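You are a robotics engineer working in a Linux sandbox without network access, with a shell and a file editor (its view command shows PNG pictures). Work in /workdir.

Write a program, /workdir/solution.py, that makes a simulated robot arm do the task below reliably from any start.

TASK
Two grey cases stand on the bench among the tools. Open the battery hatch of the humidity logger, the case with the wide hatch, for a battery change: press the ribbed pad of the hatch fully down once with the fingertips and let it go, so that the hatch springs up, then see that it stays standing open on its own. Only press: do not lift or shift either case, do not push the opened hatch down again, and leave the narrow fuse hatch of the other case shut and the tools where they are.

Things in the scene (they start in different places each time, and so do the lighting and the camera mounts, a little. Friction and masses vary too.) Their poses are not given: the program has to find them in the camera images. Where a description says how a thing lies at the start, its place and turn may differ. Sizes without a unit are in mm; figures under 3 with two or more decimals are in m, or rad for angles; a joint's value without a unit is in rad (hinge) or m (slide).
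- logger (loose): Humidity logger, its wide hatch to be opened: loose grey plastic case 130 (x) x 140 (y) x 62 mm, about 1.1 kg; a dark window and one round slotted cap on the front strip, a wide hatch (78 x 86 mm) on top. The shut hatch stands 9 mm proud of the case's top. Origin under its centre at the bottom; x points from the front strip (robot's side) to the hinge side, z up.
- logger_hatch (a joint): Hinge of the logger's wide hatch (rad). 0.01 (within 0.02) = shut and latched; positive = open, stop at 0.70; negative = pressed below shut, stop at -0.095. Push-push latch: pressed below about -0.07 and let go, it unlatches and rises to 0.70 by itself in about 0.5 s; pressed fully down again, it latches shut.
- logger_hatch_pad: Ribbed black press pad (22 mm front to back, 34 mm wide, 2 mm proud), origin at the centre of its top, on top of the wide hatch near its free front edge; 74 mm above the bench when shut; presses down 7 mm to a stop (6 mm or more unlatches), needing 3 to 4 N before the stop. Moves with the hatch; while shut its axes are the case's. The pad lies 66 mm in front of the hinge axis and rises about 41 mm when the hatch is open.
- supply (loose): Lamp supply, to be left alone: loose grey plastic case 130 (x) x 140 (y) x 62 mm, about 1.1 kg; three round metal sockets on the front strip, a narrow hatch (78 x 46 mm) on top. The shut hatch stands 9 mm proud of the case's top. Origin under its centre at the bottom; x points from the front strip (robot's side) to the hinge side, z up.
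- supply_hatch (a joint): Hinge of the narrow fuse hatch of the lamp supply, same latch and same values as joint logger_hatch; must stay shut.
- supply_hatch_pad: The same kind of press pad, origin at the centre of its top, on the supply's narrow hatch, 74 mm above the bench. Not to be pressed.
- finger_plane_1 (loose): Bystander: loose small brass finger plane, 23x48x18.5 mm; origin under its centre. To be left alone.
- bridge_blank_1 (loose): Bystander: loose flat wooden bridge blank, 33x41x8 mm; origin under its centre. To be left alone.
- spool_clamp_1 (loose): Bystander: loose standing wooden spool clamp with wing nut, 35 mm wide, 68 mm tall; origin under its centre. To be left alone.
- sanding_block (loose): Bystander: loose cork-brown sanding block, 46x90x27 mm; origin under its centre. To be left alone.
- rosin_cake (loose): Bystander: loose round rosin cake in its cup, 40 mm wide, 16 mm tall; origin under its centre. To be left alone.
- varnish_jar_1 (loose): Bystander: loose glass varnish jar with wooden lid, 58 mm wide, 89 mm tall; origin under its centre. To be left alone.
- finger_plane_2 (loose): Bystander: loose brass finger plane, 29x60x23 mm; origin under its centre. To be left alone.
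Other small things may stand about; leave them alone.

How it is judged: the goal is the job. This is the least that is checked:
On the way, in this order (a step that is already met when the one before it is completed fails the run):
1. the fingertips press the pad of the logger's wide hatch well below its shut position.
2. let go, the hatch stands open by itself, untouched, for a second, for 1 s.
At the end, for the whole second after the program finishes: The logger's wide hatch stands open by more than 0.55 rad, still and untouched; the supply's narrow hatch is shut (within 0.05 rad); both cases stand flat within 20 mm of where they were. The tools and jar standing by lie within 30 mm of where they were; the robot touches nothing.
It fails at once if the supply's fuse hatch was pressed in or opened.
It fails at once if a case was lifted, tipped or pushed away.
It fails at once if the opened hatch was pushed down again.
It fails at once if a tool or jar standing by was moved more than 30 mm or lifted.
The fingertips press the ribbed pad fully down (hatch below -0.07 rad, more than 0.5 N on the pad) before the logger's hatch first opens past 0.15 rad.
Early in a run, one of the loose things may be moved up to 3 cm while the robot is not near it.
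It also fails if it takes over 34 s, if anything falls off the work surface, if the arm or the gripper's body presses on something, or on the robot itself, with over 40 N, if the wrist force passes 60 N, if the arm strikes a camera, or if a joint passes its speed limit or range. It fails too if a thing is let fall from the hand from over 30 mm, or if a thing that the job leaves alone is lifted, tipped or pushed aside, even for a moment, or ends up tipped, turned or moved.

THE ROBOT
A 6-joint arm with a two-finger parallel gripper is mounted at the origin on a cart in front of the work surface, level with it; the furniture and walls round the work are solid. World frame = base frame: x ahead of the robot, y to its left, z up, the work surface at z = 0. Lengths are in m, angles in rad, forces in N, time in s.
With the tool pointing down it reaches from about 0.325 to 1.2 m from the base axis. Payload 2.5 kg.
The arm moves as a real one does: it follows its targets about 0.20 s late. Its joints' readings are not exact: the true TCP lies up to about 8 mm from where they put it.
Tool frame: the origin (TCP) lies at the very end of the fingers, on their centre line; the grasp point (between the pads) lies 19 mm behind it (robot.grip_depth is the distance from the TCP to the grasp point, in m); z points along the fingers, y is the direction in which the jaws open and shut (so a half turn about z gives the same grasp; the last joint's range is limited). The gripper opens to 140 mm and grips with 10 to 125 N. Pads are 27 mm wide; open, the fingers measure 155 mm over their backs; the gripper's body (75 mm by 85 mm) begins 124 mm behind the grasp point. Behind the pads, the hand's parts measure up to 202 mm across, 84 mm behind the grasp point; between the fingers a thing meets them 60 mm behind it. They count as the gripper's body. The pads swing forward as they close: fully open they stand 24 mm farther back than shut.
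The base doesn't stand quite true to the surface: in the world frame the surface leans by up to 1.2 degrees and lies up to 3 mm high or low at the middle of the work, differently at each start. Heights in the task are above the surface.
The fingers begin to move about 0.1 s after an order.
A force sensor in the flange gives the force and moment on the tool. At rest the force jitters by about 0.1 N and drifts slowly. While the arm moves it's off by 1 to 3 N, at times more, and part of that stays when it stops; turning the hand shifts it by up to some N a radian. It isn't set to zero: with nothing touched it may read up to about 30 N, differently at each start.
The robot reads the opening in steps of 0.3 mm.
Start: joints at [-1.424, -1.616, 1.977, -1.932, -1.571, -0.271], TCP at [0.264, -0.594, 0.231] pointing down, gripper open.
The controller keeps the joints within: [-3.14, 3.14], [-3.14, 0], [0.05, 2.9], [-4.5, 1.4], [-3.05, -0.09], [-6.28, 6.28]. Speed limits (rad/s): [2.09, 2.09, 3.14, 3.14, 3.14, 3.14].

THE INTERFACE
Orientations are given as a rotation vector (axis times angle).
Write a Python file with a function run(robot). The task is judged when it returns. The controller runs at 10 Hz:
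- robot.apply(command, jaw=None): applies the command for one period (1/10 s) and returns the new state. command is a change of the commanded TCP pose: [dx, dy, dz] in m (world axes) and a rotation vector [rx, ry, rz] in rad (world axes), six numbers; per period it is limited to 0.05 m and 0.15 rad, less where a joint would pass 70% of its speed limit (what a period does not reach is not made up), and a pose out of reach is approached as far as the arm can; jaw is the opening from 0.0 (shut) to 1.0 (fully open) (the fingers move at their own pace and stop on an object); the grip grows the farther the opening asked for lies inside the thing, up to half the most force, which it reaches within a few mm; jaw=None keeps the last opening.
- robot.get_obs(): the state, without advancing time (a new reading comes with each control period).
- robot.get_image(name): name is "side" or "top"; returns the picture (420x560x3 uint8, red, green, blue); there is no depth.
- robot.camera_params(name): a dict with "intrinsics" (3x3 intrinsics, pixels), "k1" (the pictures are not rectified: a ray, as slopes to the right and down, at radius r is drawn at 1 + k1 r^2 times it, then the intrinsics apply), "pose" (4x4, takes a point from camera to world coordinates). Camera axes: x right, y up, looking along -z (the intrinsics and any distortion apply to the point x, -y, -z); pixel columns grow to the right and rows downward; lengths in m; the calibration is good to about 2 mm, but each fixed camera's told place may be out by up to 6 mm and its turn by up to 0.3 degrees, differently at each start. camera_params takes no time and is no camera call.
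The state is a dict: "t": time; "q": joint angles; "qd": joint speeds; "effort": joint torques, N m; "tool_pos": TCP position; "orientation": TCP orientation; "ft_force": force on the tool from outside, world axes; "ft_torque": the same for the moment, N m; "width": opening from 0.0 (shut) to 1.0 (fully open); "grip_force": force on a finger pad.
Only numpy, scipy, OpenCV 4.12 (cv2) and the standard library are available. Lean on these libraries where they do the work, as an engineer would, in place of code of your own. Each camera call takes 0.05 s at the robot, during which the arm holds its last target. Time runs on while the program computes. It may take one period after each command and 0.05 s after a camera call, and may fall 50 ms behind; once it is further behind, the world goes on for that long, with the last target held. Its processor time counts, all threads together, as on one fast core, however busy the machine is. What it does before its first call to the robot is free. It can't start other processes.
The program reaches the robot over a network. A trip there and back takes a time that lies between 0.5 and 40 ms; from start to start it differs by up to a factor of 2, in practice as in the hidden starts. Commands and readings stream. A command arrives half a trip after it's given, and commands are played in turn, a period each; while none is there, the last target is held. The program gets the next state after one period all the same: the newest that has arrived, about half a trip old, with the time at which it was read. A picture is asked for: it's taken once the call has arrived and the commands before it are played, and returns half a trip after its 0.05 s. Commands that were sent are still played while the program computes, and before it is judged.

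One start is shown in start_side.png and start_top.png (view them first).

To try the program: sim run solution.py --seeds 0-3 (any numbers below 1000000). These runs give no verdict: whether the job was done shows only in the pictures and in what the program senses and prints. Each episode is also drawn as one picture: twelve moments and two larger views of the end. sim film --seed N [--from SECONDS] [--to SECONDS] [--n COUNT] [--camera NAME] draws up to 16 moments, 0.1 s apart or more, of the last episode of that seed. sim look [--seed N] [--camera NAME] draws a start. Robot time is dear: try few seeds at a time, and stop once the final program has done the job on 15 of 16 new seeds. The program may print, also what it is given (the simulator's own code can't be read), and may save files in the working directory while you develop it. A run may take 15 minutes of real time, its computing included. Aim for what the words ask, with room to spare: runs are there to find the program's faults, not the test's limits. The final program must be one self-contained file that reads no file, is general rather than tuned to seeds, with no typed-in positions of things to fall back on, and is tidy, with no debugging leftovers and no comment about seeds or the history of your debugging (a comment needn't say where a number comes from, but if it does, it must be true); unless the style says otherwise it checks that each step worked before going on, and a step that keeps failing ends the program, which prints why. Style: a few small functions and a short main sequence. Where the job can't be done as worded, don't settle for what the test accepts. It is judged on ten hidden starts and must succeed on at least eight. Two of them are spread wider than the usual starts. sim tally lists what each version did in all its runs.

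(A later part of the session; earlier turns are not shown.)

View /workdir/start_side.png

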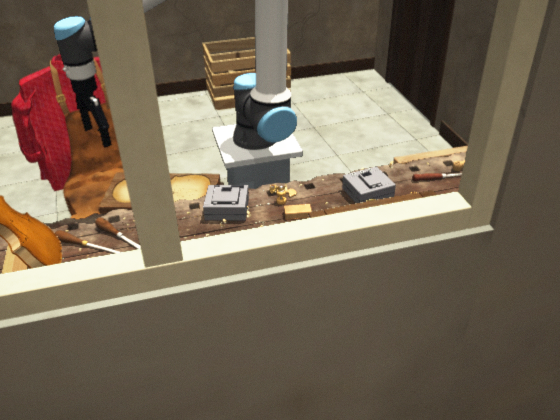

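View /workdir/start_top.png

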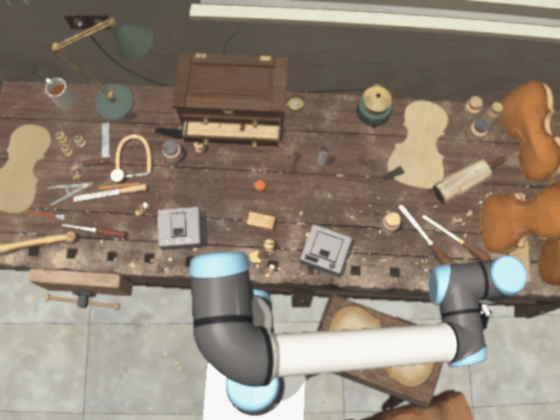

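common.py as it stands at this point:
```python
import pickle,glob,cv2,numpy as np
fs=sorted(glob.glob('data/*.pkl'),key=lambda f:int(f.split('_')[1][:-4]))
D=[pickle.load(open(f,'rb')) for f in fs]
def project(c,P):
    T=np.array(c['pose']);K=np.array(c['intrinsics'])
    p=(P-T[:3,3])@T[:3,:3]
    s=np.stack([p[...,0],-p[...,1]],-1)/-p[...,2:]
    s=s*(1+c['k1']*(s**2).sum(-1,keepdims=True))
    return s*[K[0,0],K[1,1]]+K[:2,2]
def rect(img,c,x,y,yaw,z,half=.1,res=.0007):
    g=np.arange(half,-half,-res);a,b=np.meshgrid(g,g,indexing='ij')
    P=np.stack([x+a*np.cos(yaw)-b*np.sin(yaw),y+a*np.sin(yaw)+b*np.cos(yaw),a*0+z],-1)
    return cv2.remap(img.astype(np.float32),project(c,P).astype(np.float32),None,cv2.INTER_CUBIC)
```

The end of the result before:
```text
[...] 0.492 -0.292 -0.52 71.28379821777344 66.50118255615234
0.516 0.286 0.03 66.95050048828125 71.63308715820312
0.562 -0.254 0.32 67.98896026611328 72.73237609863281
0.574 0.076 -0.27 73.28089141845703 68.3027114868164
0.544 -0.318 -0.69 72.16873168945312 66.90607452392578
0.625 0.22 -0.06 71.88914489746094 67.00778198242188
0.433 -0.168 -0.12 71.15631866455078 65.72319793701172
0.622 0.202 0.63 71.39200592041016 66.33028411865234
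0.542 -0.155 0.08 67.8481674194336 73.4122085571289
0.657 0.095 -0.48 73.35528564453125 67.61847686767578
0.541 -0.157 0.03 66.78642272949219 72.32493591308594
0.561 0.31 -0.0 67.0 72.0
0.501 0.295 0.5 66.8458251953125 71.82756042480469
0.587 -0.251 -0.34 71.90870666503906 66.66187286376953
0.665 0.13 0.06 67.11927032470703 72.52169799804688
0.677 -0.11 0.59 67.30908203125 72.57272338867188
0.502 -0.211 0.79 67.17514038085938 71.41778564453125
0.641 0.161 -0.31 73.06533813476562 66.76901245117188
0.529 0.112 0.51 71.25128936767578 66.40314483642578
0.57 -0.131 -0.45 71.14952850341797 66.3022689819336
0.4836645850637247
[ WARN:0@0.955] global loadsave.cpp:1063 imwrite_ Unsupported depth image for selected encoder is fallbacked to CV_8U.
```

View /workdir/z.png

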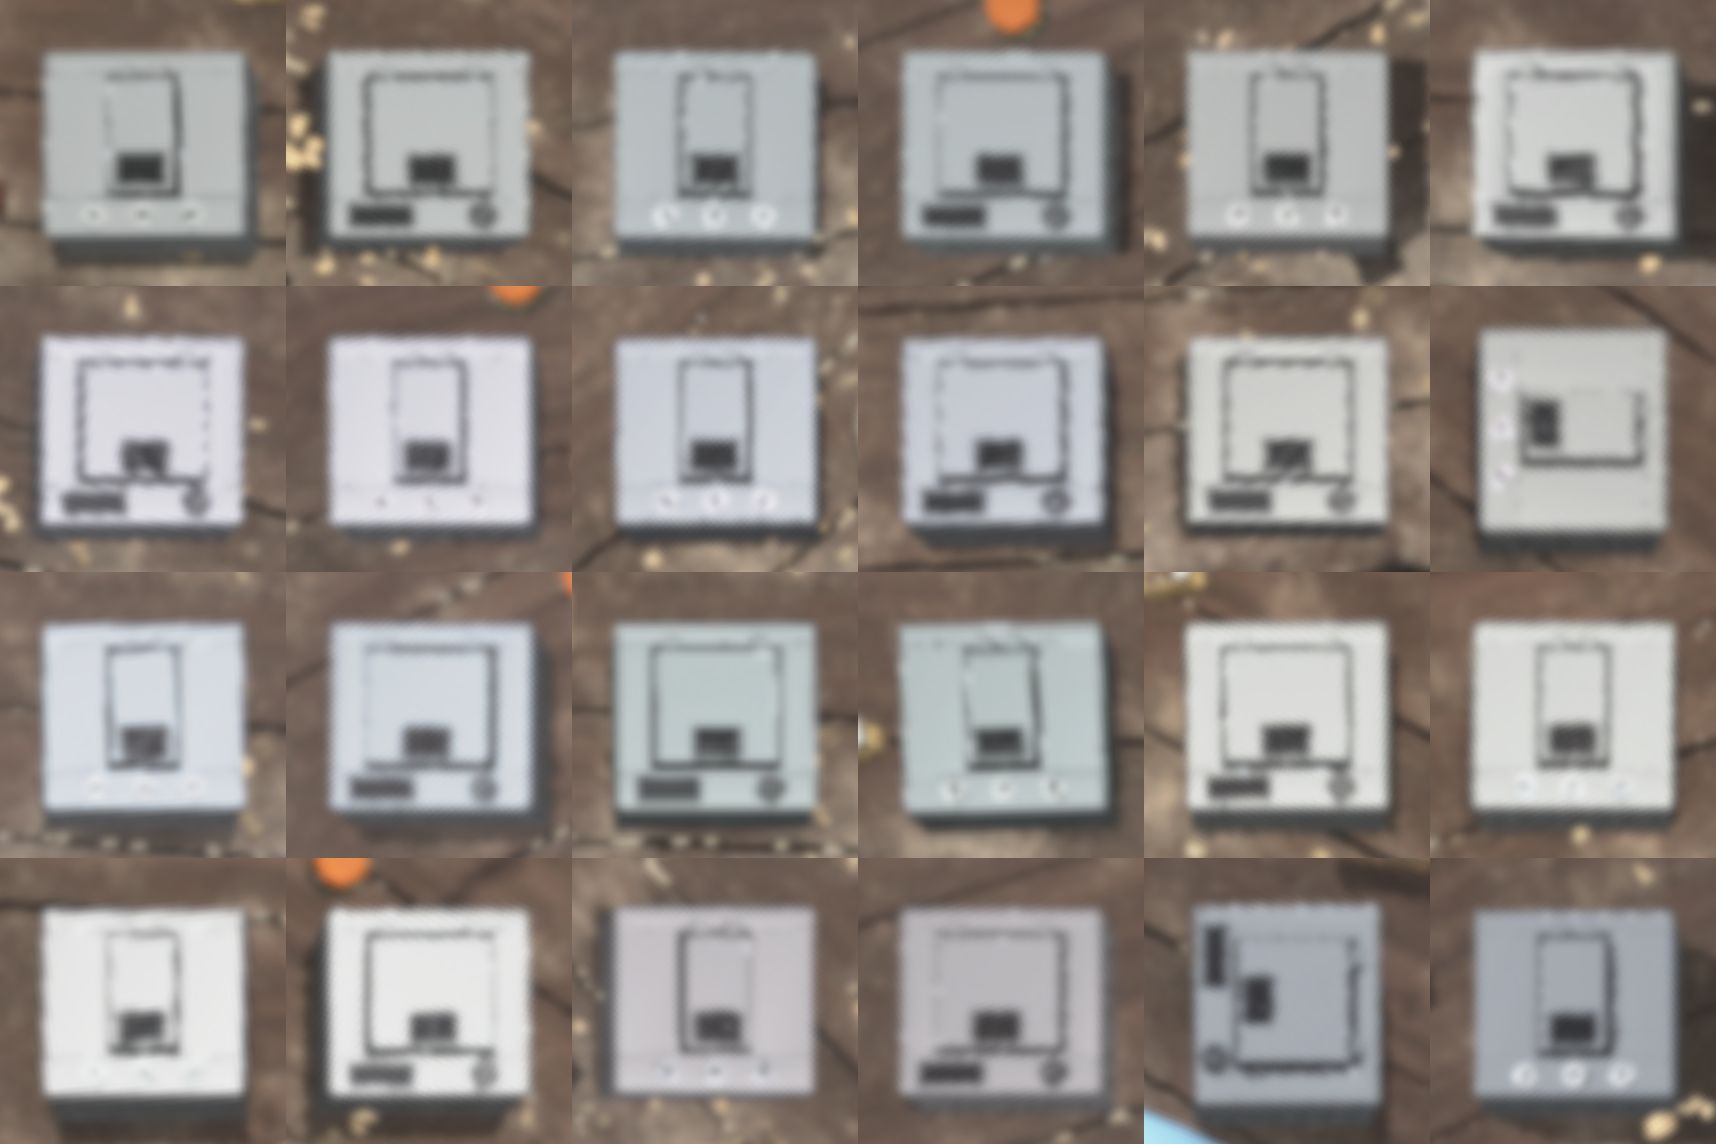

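```bash
cd /workdir; cat > v1.py <<'E'
import cv2
import numpy as np
from scipy.optimize import minimize
from scipy.spatial.transform import Rotation

CELL = 0.002
LID_Z = 0.066
PAD_X, PAD_Z = -0.020, 0.074

def project(camera, points):
    pose, k = np.asarray(camera["pose"]), np.asarray(camera["intrinsics"])
    local = (points - pose[:3, 3]) @ pose[:3, :3]
    slope = local[..., :2] * [1, -1] / -local[..., 2:]
    slope *= 1 + camera["k1"] * (slope ** 2).sum(-1, keepdims=True)
    return slope * k.diagonal()[:2] + k[:2, 2]

def grid(hx, hy):
    return np.stack(np.meshgrid(*(np.arange(-round(h / CELL), round(h / CELL) + 1) * CELL for h in (hx, hy)), indexing="ij"), -1)

def turn(yaw):
    return Rotation.from_euler("z", yaw).as_matrix()[:2, :2]

def plan_view(image, camera, cells, pose, z):
    xy = cells @ turn(pose[2]).T + pose[:2]
    pixels = project(camera, np.dstack([xy, np.full(xy.shape[:2], z)]))
    return cv2.remap(image, pixels.astype(np.float32), None, cv2.INTER_LINEAR)

def lid_model(wide, yaw=0.0):
    x, y = np.moveaxis(grid(0.076, 0.076) @ turn(yaw), -1, 0) * 1000
    def box(cx, cy, sx, sy):
        return np.clip(0.5 + np.minimum(sx / 2 - abs(x - cx), sy / 2 - abs(y - cy)) / 2, 0, 1)
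    width = 86 if wide else 46
    shade = box(0, 0, 130, 140) - box(PAD_X * 1000 + 2, 0, 22, 34)
    shade -= 0.7 * (box(7, 0, 84, width + 6) - box(7, 0, 78, width))
    if wide:
        shade -= box(-51, 33, 15, 44) + 0.8 * (np.hypot(x + 51, y + 38) < 9)
    return cv2.GaussianBlur(shade.astype(np.float32), (0, 0), 1.2)

def likeness(view, model):
    return float(cv2.matchTemplate(view, model, cv2.TM_CCOEFF_NORMED)[0, 0])

def refine(image, camera, pose, wide=True):
    model, cells = lid_model(wide), grid(0.076, 0.076)
    fit = minimize(lambda p: -likeness(plan_view(image, camera, cells, p, LID_Z), model), pose, method="Nelder-Mead",
                   options={"initial_simplex": pose + np.vstack([np.zeros(3), np.diag([0.003, 0.003, 0.05])]), "xatol": 3e-4, "fatol": 1e-3})
    return fit.x, -fit.fun

def search(image, camera, centre, hx, hy, yaws, wide=True):
    cells = grid(hx + 0.076, hy + 0.076)
    view = plan_view(image, camera, cells, np.r_[centre, 0], LID_Z)
    best = []
    for yaw in yaws:
        _, score, _, (j, i) = cv2.minMaxLoc(cv2.matchTemplate(view, lid_model(wide, yaw), cv2.TM_CCOEFF_NORMED))
        best.append((score, *(centre + cells[i, j] + 0.076), yaw))
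    return refine(image, camera, np.array(max(best)[1:]), wide)

class Arm:
    def __init__(s, robot):
        s.robot = robot; o = robot.get_obs(); s.pos = np.array(o["tool_pos"]); s.rot = Rotation.from_rotvec(o["orientation"])
    def step(s, d, r=np.zeros(3)):
        s.pos = s.pos + d; s.rot = Rotation.from_rotvec(r) * s.rot
        return s.robot.apply(np.r_[d, r], jaw=0.0)
    def wait(s, n):
        return [s.step(np.zeros(3)) for _ in range(n)]
    def move(s, p, rot=None, speed=0.03):
        d = p - s.pos; r = (rot * s.rot.inv()).as_rotvec() if rot is not None else np.zeros(3)
        n = int(np.ceil(1.57 * max(np.linalg.norm(d) / speed, np.linalg.norm(r) / 0.1, 2)))
        for f in np.diff((1 - np.cos(np.linspace(0, np.pi, n + 1))) / 2):
            s.step(d * f, r * f)

def run(robot):
    cam = robot.camera_params("top")
    look = lambda: robot.get_image("top")[..., 2].astype(np.float32)
    pose, sc = search(look(), cam, np.array([0.57, 0]), 0.25, 0.5, np.arange(-np.pi, np.pi, 0.12))
    print(pose, sc, robot.get_obs()["t"])
    arm = Arm(robot)
    pad = np.r_[pose[:2] + turn(pose[2]) @ [PAD_X, 0], PAD_Z]
    rot = Rotation.from_euler("z", pose[2] - np.pi / 2) * Rotation.from_euler("x", np.pi)
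    def snap():
        arm.wait(5); robot.get_image("top"); robot.get_image("side")
    arm.move(np.r_[pad[:2] + [0, -0.2], 0.2], rot); snap()
    arm.move(pad + [0, 0, 0.1]); snap()
    arm.move(pad + [0, 0, 0.025]); snap()
    f0 = np.mean([o["ft_force"] for o in arm.wait(4)], 0)
    for i in range(60):
        o = arm.step(np.array([0, 0, -0.001]))
        if o["ft_force"][2] - f0[2] > 7: break
    snap()
    arm.move(arm.pos + [0, 0, 0.12], speed=0.04); snap()
    arm.move(np.r_[pad[:2] + [0, -0.2], 0.2]); snap()
E
cat > t1.py <<'E'
from common import *
from v1 import *
import time
for d in D:
    im=d['top'][0][...,2].astype(np.float32);c=d['top_p'];t=time.time()
    p,s=search(im,c,np.array([.57,0]),.25,.5,np.arange(-np.pi,np.pi,.12));t=time.time()-t
    p2,s2=search(im,c,np.array([.57,0]),.25,.5,np.arange(-np.pi,np.pi,.12),False)
    v=plan_view(im,c,grid(.02,.03),np.r_[p[:2]+turn(p[2])@[PAD_X,0],p[2]],.074);g=grid(.02,.03)
    w=np.clip((v.max()+v.min())/2-v,0,None)*(g[...,0]>-.011)
    print(p.round(3),round(s,2),round(refine(im,c,p,False)[1],2),'| sup',p2.round(3),round(s2,2),round(refine(im,c,p2)[1],2),round(t,2),(g*w[...,None]).sum((0,1))/w.sum()*1000)
E
python3 t1.py
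cat > wrap.sh <<'E'
#!/bin/bash
# usage: wrap.sh program out ; adds a recorder round the robot
cat $1 > $2; cat >> $2 <<'P'

_run = run
class _Rec:
    def __init__(s, r): s.r = r; s.log = []; s.pics = []; s.grip_depth = r.grip_depth
    def apply(s, c, jaw=None):
        o = s.r.apply(c, jaw=jaw); s.log.append((np.array(c), o)); return o
    def get_obs(s): return s.r.get_obs()
    def camera_params(s, n): return s.r.camera_params(n)
    def get_image(s, n):
        im = s.r.get_image(n); s.pics.append((n, s.r.get_obs(), im)); return im
def run(robot):
    import pickle
    r = _Rec(robot)
    try: _run(r)
    finally:
        key = '%d' % (abs(robot.camera_params('top')['pose'][0][3]) * 1e6)
        print('log', key)
        pickle.dump(dict(log=r.log, pics=r.pics, top=robot.camera_params('top'), side=robot.camera_params('side')), open('logs/%s.pkl' % key, 'wb'))
P
E
chmod +x wrap.sh; mkdir -p logs
```

```text
[ 0.524 -0.223  0.442] 0.97 0.85 | sup [0.505 0.381 0.072] 0.97 0.85 0.35 [-0.48969834 -0.39941044]
[ 0.624  0.082 -0.396] 0.96 0.84 | sup [ 0.519 -0.178 -0.105] 0.97 0.83 0.3 [-0.36423527  0.06587679]
[0.516 0.286 0.014] 0.95 0.84 | sup [ 0.492 -0.291 -0.529] 0.96 0.82 0.28 [-0.38539603 -1.34030539]
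[ 0.56  -0.254  0.318] 0.97 0.88 | sup [ 0.572  0.076 -0.269] 0.98 0.87 0.33 [-0.67417472 -0.84591152]
[ 0.624  0.22  -0.057] 0.96 0.86 | sup [ 0.543 -0.317 -0.687] 0.98 0.86 0.34 [-0.04808676  0.40774483]
[ 0.432 -0.169 -0.125] 0.96 0.86 | sup [ 0.622  0.202 -0.938] 0.96 0.83 0.32 [-0.07863979 -0.16920134]
[ 0.656  0.095 -0.491] 0.96 0.87 | sup [ 0.541 -0.155  0.091] 0.98 0.87 0.31 [-0.52677362  0.53480954]
[ 0.54  -0.157  0.032] 0.96 0.86 | sup [0.559 0.31  0.02 ] 0.97 0.85 0.31 [-0.25035221 -0.56928125]
[0.5   0.296 0.509] 0.97 0.87 | sup [ 0.587 -0.251 -0.35 ] 0.98 0.86 0.33 [-0.09255442 -0.31940962]
[ 0.676 -0.111  0.594] 0.96 0.89 | sup [0.664 0.13  0.063] 0.98 0.87 0.28 [-0.53906598 -0.61627333]
[ 0.641  0.161 -0.322] 0.95 0.84 | sup [ 0.502 -0.211  0.783] 0.96 0.84 0.31 [2.05826425e-04 6.92147556e-01]
[ 0.527  0.112 -1.059] 0.94 0.83 | sup [ 0.568 -0.13  -0.448] 0.96 0.81 0.31 [-0.50253878 -0.05138549]
```

```bash
cd /workdir; ./wrap.sh v1.py dev.py; sim run dev.py --seeds 0-2; cat > v3.py <<'E'
import pickle,glob,sys
from common import *
rows=[]
for f in sorted(glob.glob('logs/*.pkl')):
    L=pickle.load(open(f,'rb'));print(f)
    P=L['pics'][1:];c=P[6][1]['tool_pos']
    for n in('top','side'):
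        u,v=project(L[n],np.array(c));r=[]
        for nn,o,im in P:
            if nn!=n: continue
            h=80 if n=='top' else 50
            t=cv2.resize(cv2.getRectSubPix(im,(2*h,2*h),(u,v-10)),(320,320),interpolation=cv2.INTER_CUBIC)
            q=(project(L[n],np.array(o['tool_pos']))-[u,v-10])*160/h+159.5
            cv2.circle(t,tuple(q.round().astype(int)),2,(255,0,0),-1);r.append(t)
        rows.append(np.hstack(r))
    z=None
    for cm,o in L['log']:
        if o['tool_pos'][2]<.092: print(round(o['t'],2),(cm[2]*1000).round(1),(o['tool_pos']*1000).round(1),o['ft_force'].round(2),o['ft_torque'].round(3))
cv2.imwrite('z.png',np.vstack(rows)[...,::-1])
E
python3 v3.py
```

View /workdir/z.png

```text
seed 0: ran (14.63 s, 0.28 s of it while the program computed)
  peaks (forces smoothed over 0.04 s; joint_speed as a share of its limit): {'wrist_N': 34.17, 'joint_speed': 0.29}
  printed:
    [ 0.62436226  0.08187759 -0.39561875] 0.9620035886764526 0.325
    log 3456
seed 1: ran (13.32 s, 0.25 s of it while the program computed)
  peaks (forces smoothed over 0.04 s; joint_speed as a share of its limit): {'wrist_N': 30.93, 'joint_speed': 0.21}
  printed:
    [ 0.52378153 -0.22335029  0.44186855] 0.9673299789428711 0.3
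    log 33819
seed 2: ran (15.23 s, 0.27 s of it while the program computed)
  peaks (forces smoothed over 0.04 s; joint_speed as a share of its limit): {'wrist_N': 34.41, 'joint_speed': 0.3}
  printed:
    [0.5158145  0.28618989 0.01387148] 0.9470317363739014 0.3167
    log 17870
seed 0 drawn, picture: /workdir/pics/film_15_0.png
seed 1 drawn, picture: /workdir/pics/film_15_1.png
seed 2 drawn, picture: /workdir/pics/film_15_2.png
3 run
logs/17870.pkl
8.72 -1.0 [495.8 285.9  91.9] [-0.56 -3.75 -9.81] [ 0.04  -0.159  0.058]
8.82 -1.0 [495.8 285.9  90.9] [-0.15 -4.15 -9.36] [ 0.046 -0.16   0.054]
8.93 -1.0 [495.8 285.9  89.9] [-0.27 -3.75 -9.55] [ 0.034 -0.162  0.055]
9.03 -1.0 [495.8 285.9  88.9] [-0.83 -3.82 -9.43] [ 0.039 -0.155  0.065]
9.12 -1.0 [495.8 285.9  87.9] [-0.3  -3.77 -9.41] [ 0.034 -0.16   0.053]
9.22 -1.0 [495.8 285.9  86.9] [ -0.46  -4.05 -10.03] [ 0.04  -0.158  0.058]
9.32 -1.0 [495.8 285.9  85.9] [-0.55 -3.93 -9.4 ] [ 0.034 -0.158  0.062]
9.43 -1.0 [495.8 285.9  84.9] [-1.13 -3.62 -8.85] [ 0.047 -0.16   0.057]
9.53 -1.0 [495.8 285.9  83.9] [-1.52 -4.37 -9.08] [ 0.038 -0.158  0.058]
9.62 -1.0 [495.8 285.9  82.9] [-1.67 -3.75 -8.17] [ 0.034 -0.142  0.054]
9.72 -1.0 [495.8 285.9  81.9] [-0.89 -3.71 -8.92] [ 0.04  -0.154  0.051]
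9.82 -1.0 [495.8 285.9  81. ] [-2.77 -3.43 -6.08] [0.016 0.452 0.064]
9.93 -1.0 [495.8 285.9  80. ] [-3.46 -3.84 -6.41] [0.024 0.572 0.079]
10.03 -1.0 [495.8 286.   79. ] [-3.65 -2.99 -5.66] [0.048 0.722 0.072]
10.12 -1.0 [495.7 286.   78. ] [-3.45 -3.82 -5.98] [0.071 0.838 0.079]
10.22 -1.0 [495.7 286.   77. ] [-3.6  -3.62 -6.24] [0.101 0.917 0.079]
10.32 -1.0 [495.7 286.   75.9] [-3.56 -3.57 -6.53] [0.14  0.967 0.075]
10.43 -1.0 [495.7 286.   74.9] [-4.22 -3.42 -5.56] [0.169 1.026 0.068]
10.53 -1.0 [495.9 286.   74.2] [-8.37 -4.31  3.99] [-0.158  2.384  0.065]
10.62 0.0 [496.1 286.1  73.6] [-11.69  -5.44  13.29] [-0.547  3.711  0.055]
10.72 0.0 [496.2 286.1  73.3] [-13.73  -5.68  18.06] [-0.834  4.592  0.045]
10.82 0.0 [496.3 286.1  73.2] [-15.    -6.48  20.1 ] [-0.968  4.976  0.048]
10.93 0.0 [496.3 286.1  73.1] [-15.37  -7.11  21.06] [-1.023  5.112  0.045]
11.03 0.0 [496.3 286.1  73.1] [-15.51  -6.86  21.47] [-1.031  5.173  0.05 ]
11.23 11.5 [496.2 286.1  73.5] [-13.63  -5.73  13.4 ] [-0.668  4.303  0.062]
11.33 30.0 [495.6 285.9  78.4] [ -0.89  -3.49 -10.89] [ 0.239 -0.368  0.067]
logs/33819.pkl
6.51 -1.0 [ 505.7 -231.9   91.9] [ 1.44 -6.1  -2.45] [ 0.021 -0.     0.007]
6.61 -1.0 [ 505.7 -231.9   90.9] [ 1.43 -5.65 -2.81] [ 0.014 -0.017  0.015]
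6.71 -1.0 [ 505.7 -231.9   89.9] [ 0.78 -5.65 -2.03] [ 0.013 -0.005 -0.01 ]
6.81 -1.0 [ 505.7 -231.9   88.9] [ 1.76 -5.31 -2.51] [ 0.009 -0.01   0.014]
6.91 -1.0 [ 505.7 -231.9   87.9] [ 1.31 -5.7  -2.55] [ 0.02  -0.004  0.017]
7.01 -1.0 [ 505.7 -231.9   86.9] [ 1.99 -6.05 -2.15] [ 0.008 -0.014  0.022]
7.11 -1.0 [ 505.7 -231.9   85.9] [ 1.48 -5.64 -2.23] [ 0.019 -0.009  0.005]
7.21 -1.0 [ 505.7 -231.9   84.9] [ 0.94 -6.61 -2.39] [ 0.013 -0.007 -0.001]
7.31 -1.0 [ 505.7 -231.9   83.9] [ 0.83 -6.01 -1.81] [ 0.005 -0.002 -0.003]
7.41 -1.0 [ 505.7 -231.9   82.9] [ 0.83 -6.65 -1.86] [ 0.002 -0.005 -0.001]
7.51 -1.0 [ 505.7 -231.9   81.9] [ 0.26 -6.3  -1.95] [ 0.009 -0.007 -0.009]
7.61 -1.0 [ 505.7 -231.9   80.9] [ 0.63 -5.68 -2.43] [ 0.013 -0.008  0.001]
7.71 -1.0 [ 505.7 -231.9   79.9] [ 1.53 -5.83 -2.19] [ 0.004 -0.01   0.01 ]
7.81 -1.0 [ 505.7 -231.9   79. ] [ 1.04 -5.8  -0.47] [0.035 0.234 0.009]
7.91 -1.0 [ 505.7 -232.    78. ] [-0.29 -6.2   0.24] [ 0.059  0.676 -0.014]
8.01 -1.0 [ 505.7 -232.    77. ] [-0.24 -6.31  0.94] [0.017 0.688 0.006]
8.11 -1.0 [ 505.7 -232.    76. ] [-0.79 -6.36  1.13] [-0.003  0.83   0.008]
8.21 -1.0 [ 505.6 -232.    75. ] [-1.42 -5.91  0.99] [-0.068  0.99   0.006]
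8.31 -1.0 [ 505.6 -232.    74. ] [-2.12 -6.41  1.43] [-0.144  1.117 -0.002]
8.41 -1.0 [ 505.6 -232.    73. ] [-2.4  -6.34  1.08] [-0.183  1.204 -0.004]
8.51 -1.0 [ 505.6 -232.    72. ] [-2.63 -6.91  1.3 ] [-0.228  1.253 -0.005]
8.61 -1.0 [ 505.7 -232.2   71.2] [-5.45 -4.28  9.72] [ 0.508  2.165 -0.009]
8.71 0.0 [ 505.8 -232.3   70.5] [-8.46 -2.41 17.84] [ 1.368  3.198 -0.016]
8.81 0.0 [ 505.9 -232.4   70.2] [-10.12  -0.03  22.52] [1.902e+00 3.840e+00 3.000e-03]
8.91 0.0 [ 506.  -232.4   70.1] [-11.29   0.11  24.25] [ 2.119e+00  4.122e+00 -1.000e-03]
9.01 0.0 [ 506.  -232.4   70. ] [-11.73   0.44  25.2 ] [2.220e+00 4.248e+00 2.000e-03]
9.11 0.0 [ 506.  -232.4   70. ] [-11.48   0.24  25.28] [ 2.254e+00  4.278e+00 -2.000e-03]
9.32 11.5 [ 505.9 -232.3   70.4] [-9.9  -0.62 18.53] [ 1.69   3.66  -0.014]
9.42 30.0 [ 505.5 -231.9   75.4] [ 1.47 -7.08 -4.06] [-0.405 -0.228  0.   ]
9.52 37.1 [ 505.7 -231.9   91.7] [ 0.63 -5.25 -4.54] [0.044 0.008 0.01 ]
logs/3456.pkl
8.13 -1.0 [605.9  89.6  91.9] [ 11.42   1.88 -11.16] [ 0.149 -0.314  0.082]
8.23 -1.0 [605.9  89.6  90.9] [ 10.94   1.66 -10.17] [ 0.121 -0.298  0.078]
8.33 -1.0 [605.9  89.6  89.9] [ 10.75   0.79 -10.03] [ 0.125 -0.298  0.08 ]
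8.43 -1.0 [605.9  89.6  88.9] [ 10.19   1.15 -10.22] [ 0.127 -0.29   0.073]
8.53 -1.0 [605.9  89.6  87.9] [ 10.92   2.01 -10.55] [ 0.139 -0.319  0.074]
8.63 -1.0 [605.9  89.6  86.9] [ 10.67   1.24 -11.2 ] [ 0.138 -0.295  0.077]
8.73 -1.0 [605.9  89.6  85.9] [ 11.22   1.67 -10.55] [ 0.139 -0.313  0.065]
8.83 -1.0 [605.9  89.6  84.9] [ 10.57   1.72 -10.8 ] [ 0.146 -0.303  0.075]
8.93 -1.0 [605.9  89.6  83.9] [ 10.13   1.67 -10.87] [ 0.137 -0.299  0.074]
9.03 -1.0 [605.9  89.6  82.9] [ 10.35   0.89 -10.38] [ 0.119 -0.282  0.069]
9.13 -1.0 [605.9  89.6  82. ] [ 9.3   1.55 -8.97] [0.234 0.023 0.079]
9.23 -1.0 [605.9  89.6  81. ] [ 8.3   1.86 -7.76] [0.343 0.345 0.092]
9.33 -1.0 [605.9  89.6  80. ] [ 8.77  2.37 -7.3 ] [0.395 0.399 0.091]
9.43 -1.0 [605.9  89.6  79. ] [ 8.22  2.16 -7.64] [0.472 0.541 0.094]
9.53 -1.0 [605.8  89.7  78. ] [ 8.72  2.15 -8.1 ] [0.517 0.608 0.09 ]
9.63 -1.0 [605.8  89.7  77. ] [ 8.    2.58 -7.72] [0.566 0.678 0.085]
9.73 -1.0 [605.8  89.7  75.9] [ 7.82  2.21 -7.79] [0.599 0.716 0.095]
9.83 -1.0 [605.8  89.7  74.9] [ 7.46  2.25 -4.91] [0.668 0.867 0.084]
9.93 -1.0 [606.   89.7  74.2] [2.88 2.75 4.43] [0.786 2.319 0.075]
10.03 0.0 [606.2  89.7  73.7] [-0.82  3.   12.18] [0.85  3.664 0.074]
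10.13 0.0 [606.4  89.6  73.3] [-2.72  3.13 17.2 ] [0.887 4.508 0.064]
10.23 0.0 [606.4  89.6  73.2] [-4.08  3.18 19.15] [0.883 4.903 0.067]
10.33 0.0 [606.4  89.6  73.2] [-4.31  3.3  19.66] [0.884 5.039 0.078]
10.43 0.0 [606.4  89.6  73.2] [-4.49  2.89 19.94] [0.882 5.103 0.072]
10.63 11.5 [606.3  89.6  73.6] [-1.43  3.   12.76] [0.949 4.133 0.069]
10.73 30.0 [605.7  89.7  78.4] [ 11.27   1.63 -12.32] [ 0.259 -0.6    0.069]
```

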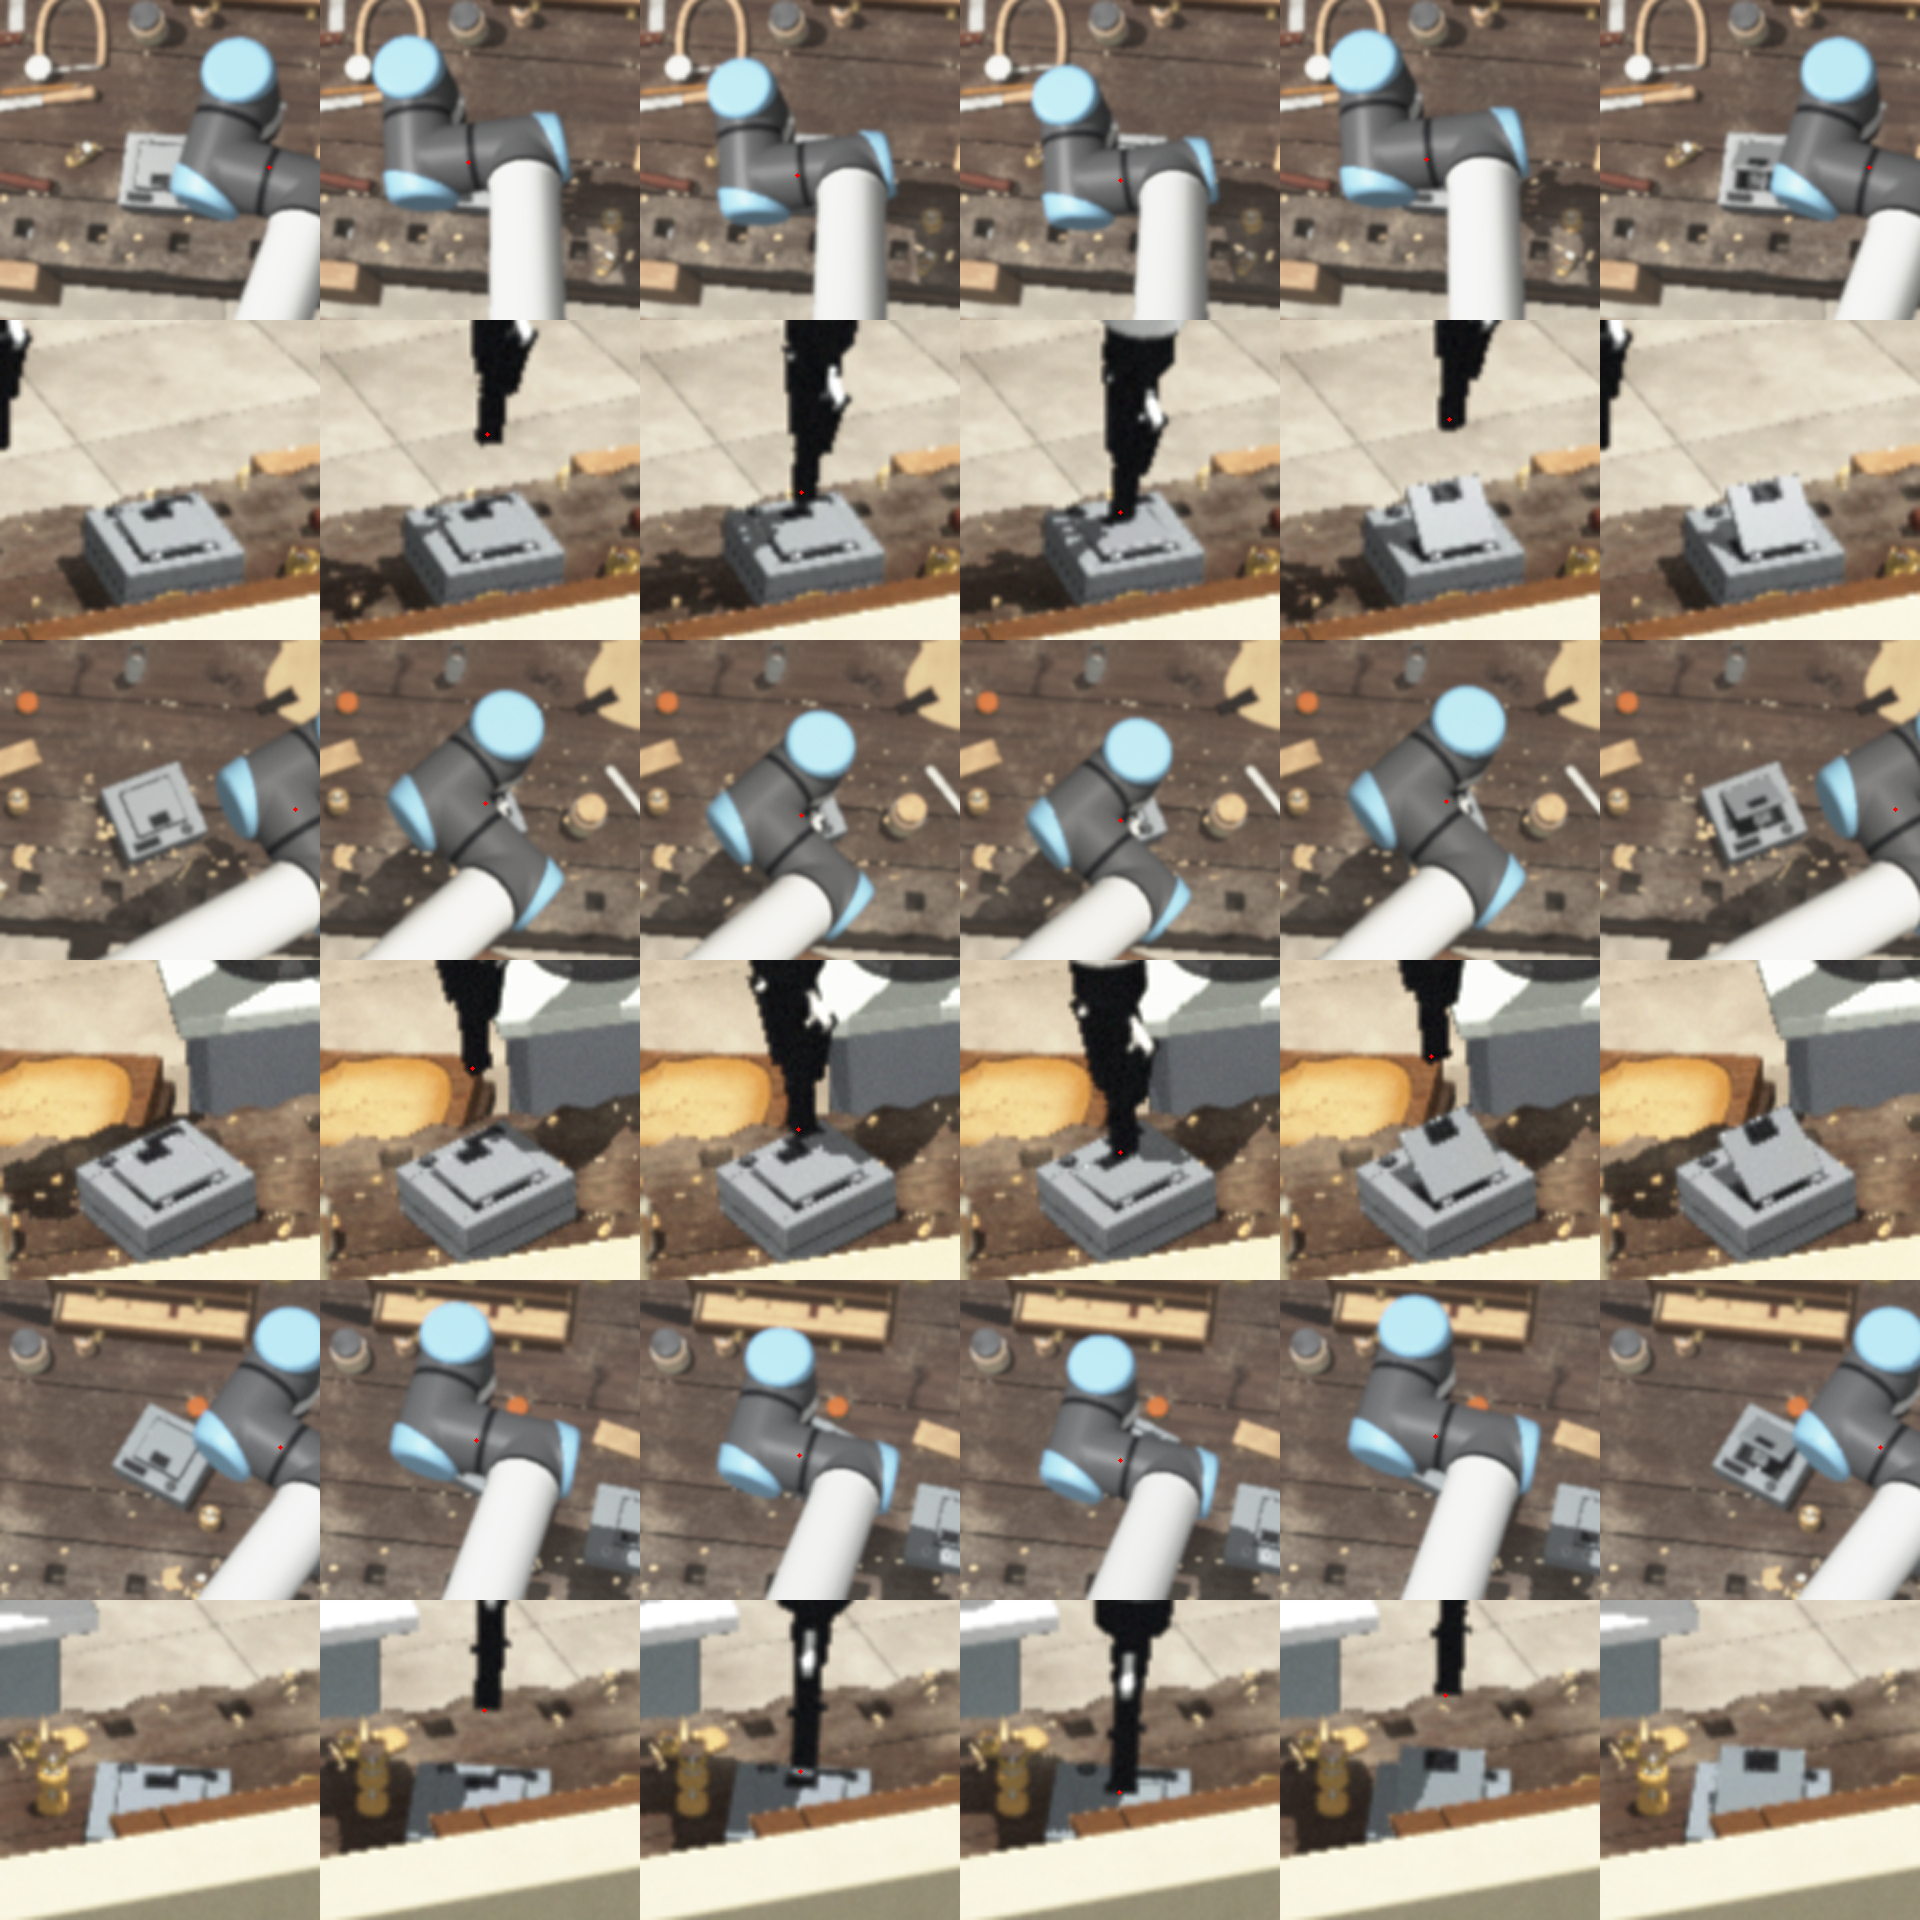

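```bash
cd /workdir; cat > t2.py <<'E'
from common import *
from scipy.optimize import least_squares
def capdet(im,c,tcp):
    g=project(c,np.array(tcp)+[0,0,.43])
    f=im.astype(np.float32);m=((f[...,2]-f[...,0])>25).astype(np.uint8)
    n,l,st,ce=cv2.connectedComponentsWithStats(m)
    i=1+np.argmin([np.linalg.norm(ce[k]-g)+1e3*(st[k,4]<300) for k in range(1,n)])
    return ce[i],st[i,4]
def back(c,px,z):
    return least_squares(lambda p:project(c,np.r_[p,z])-px,[.5,0]).x
S=[]
for d in D: S.append(('start',d['top_p'],d['obs']['tool_pos'],*capdet(d['top'][0],d['top_p'],d['obs']['tool_pos'])))
for f in sorted(glob.glob('logs/*.pkl')):
    L=pickle.load(open(f,'rb'))
    for n,o,im in L['pics']:
        if n=='top': S.append((f,L['top'],o['tool_pos'],*capdet(im,L['top'],o['tool_pos'])))
for n,c,t,px,a in S:
    dep=-((t+[0,0,.43]-c['pose'][:3,3])@c['pose'][:3,2])
    print(n,t.round(3),a,round(np.sqrt(a/np.pi)*dep/565*1000,1),[((back(c,px,t[2]+h)-t[:2])*1000).round(1) for h in(.40,.42,.44)])
E
python3 t2.py
```

```text
start [ 0.264 -0.594  0.231] 1150 41.7 [array([-4. , 13.5]), array([-7.6, 21.3]), array([-11.2,  29.1])]
start [ 0.264 -0.594  0.231] 1192 42.3 [array([2. , 5.1]), array([-2.2, 12.9]), array([-6.4, 20.7])]
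start [ 0.264 -0.594  0.231] 1142 42.1 [array([4.7, 6.4]), array([ 0.2, 13.7]), array([-4.3, 20.9])]
start [ 0.264 -0.594  0.231] 1165 42.3 [array([ 1.5, -0.3]), array([-3.3,  7.4]), array([-8. , 15.1])]
start [ 0.264 -0.594  0.231] 1180 42.2 [array([-8.5,  8.5]), array([-12.1,  16.5]), array([-15.7,  24.4])]
start [ 0.264 -0.594  0.231] 1128 41.9 [array([-3.3,  5.9]), array([-7.7, 13.2]), array([-12.1,  20.4])]
start [ 0.264 -0.594  0.231] 1170 43.0 [array([2.9, 2. ]), array([-1. ,  9.4]), array([-4.9, 16.8])]
start [ 0.264 -0.594  0.231] 1193 42.2 [array([3. , 5.6]), array([-1.5, 13.3]), array([-6.1, 21. ])]
start [ 0.264 -0.594  0.231] 1105 41.7 [array([-1.3,  2.4]), array([-5.5, 10.4]), array([-9.8, 18.4])]
start [ 0.264 -0.594  0.231] 1129 42.1 [array([6.6, 7.1]), array([ 2.4, 14.9]), array([-1.8, 22.8])]
start [ 0.264 -0.594  0.231] 1134 42.4 [array([-1.6,  8.4]), array([-5.4, 15.8]), array([-9.2, 23.2])]
start [ 0.264 -0.594  0.231] 1168 41.9 [array([-7.2,  5.9]), array([-11.9,  14. ]), array([-16.6,  22.2])]
logs/17870.pkl [ 0.264 -0.594  0.231] 1142 42.1 [array([4.7, 6.4]), array([ 0.2, 13.7]), array([-4.3, 21. ])]
logs/17870.pkl [0.496 0.086 0.2  ] 982 43.2 [array([2. , 4.4]), array([-5.9,  1.1]), array([-13.8,  -2.2])]
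logs/17870.pkl [0.496 0.286 0.174] 899 42.4 [array([1.7, 3.8]), array([-6.1, -2.5]), array([-13.8,  -8.7])]
logs/17870.pkl [0.496 0.286 0.099] 819 42.5 [array([1.2, 3.6]), array([-6.1, -2.2]), array([-13.5,  -8.1])]
logs/17870.pkl [0.496 0.286 0.073] 798 42.7 [array([0.7, 3.6]), array([-6.4, -2.2]), array([-13.6,  -8. ])]
logs/17870.pkl [0.496 0.286 0.192] 907 42.1 [array([1.9, 3.3]), array([-5.9, -3. ]), array([-13.8,  -9.3])]
logs/17870.pkl [0.496 0.086 0.2  ] 984 43.3 [array([2.1, 4.5]), array([-5.8,  1.2]), array([-13.7,  -2.1])]
logs/33819.pkl [ 0.264 -0.594  0.231] 1150 41.7 [array([-4. , 13.5]), array([-7.6, 21.3]), array([-11.2,  29.1])]
logs/33819.pkl [ 0.506 -0.432  0.2  ] 971 41.4 [array([-8.1, 12.9]), array([-15.3,  18. ]), array([-22.4,  23.1])]
logs/33819.pkl [ 0.506 -0.232  0.174] 1012 43.2 [array([-8. , 11.1]), array([-15. ,  13.1]), array([-22.1,  15.2])]
logs/33819.pkl [ 0.506 -0.232  0.099] 923 43.5 [array([-8.3, 11.8]), array([-15. ,  13.7]), array([-21.6,  15.6])]
logs/33819.pkl [ 0.506 -0.232  0.07 ] 891 43.6 [array([-8.8, 12.6]), array([-15.3,  14.5]), array([-21.9,  16.3])]
logs/33819.pkl [ 0.506 -0.232  0.189] 1025 43.1 [array([-8.2, 11.2]), array([-15.3,  13.2]), array([-22.4,  15.2])]
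logs/33819.pkl [ 0.506 -0.432  0.2  ] 972 41.4 [array([-8. , 13.1]), array([-15.2,  18.2]), array([-22.3,  23.3])]
logs/3456.pkl [ 0.264 -0.594  0.231] 1192 42.3 [array([2. , 5.1]), array([-2.2, 12.9]), array([-6.4, 20.7])]
logs/3456.pkl [ 0.606 -0.11   0.2  ] 988 43.3 [array([0.3, 1.9]), array([-9.,  2.]), array([-18.4,   2.1])]
logs/3456.pkl [0.606 0.089 0.174] 879 41.8 [array([-1.4,  0.6]), array([-10.6,  -2.3]), array([-19.7,  -5.2])]
logs/3456.pkl [0.606 0.09  0.099] 845 43.1 [array([-0.8,  1.3]), array([-9.5, -1.4]), array([-18.1,  -4.2])]
logs/3456.pkl [0.606 0.09  0.073] 845 43.8 [array([-0.6,  1.3]), array([-9.1, -1.4]), array([-17.6,  -4.1])]
logs/3456.pkl [0.606 0.09  0.192] 914 42.2 [array([-0.2,  0.5]), array([-9.5, -2.5]), array([-18.8,  -5.4])]
logs/3456.pkl [ 0.606 -0.11   0.2  ] 982 43.2 [array([0.3, 2.2]), array([-9.1,  2.3]), array([-18.4,   2.4])]
```

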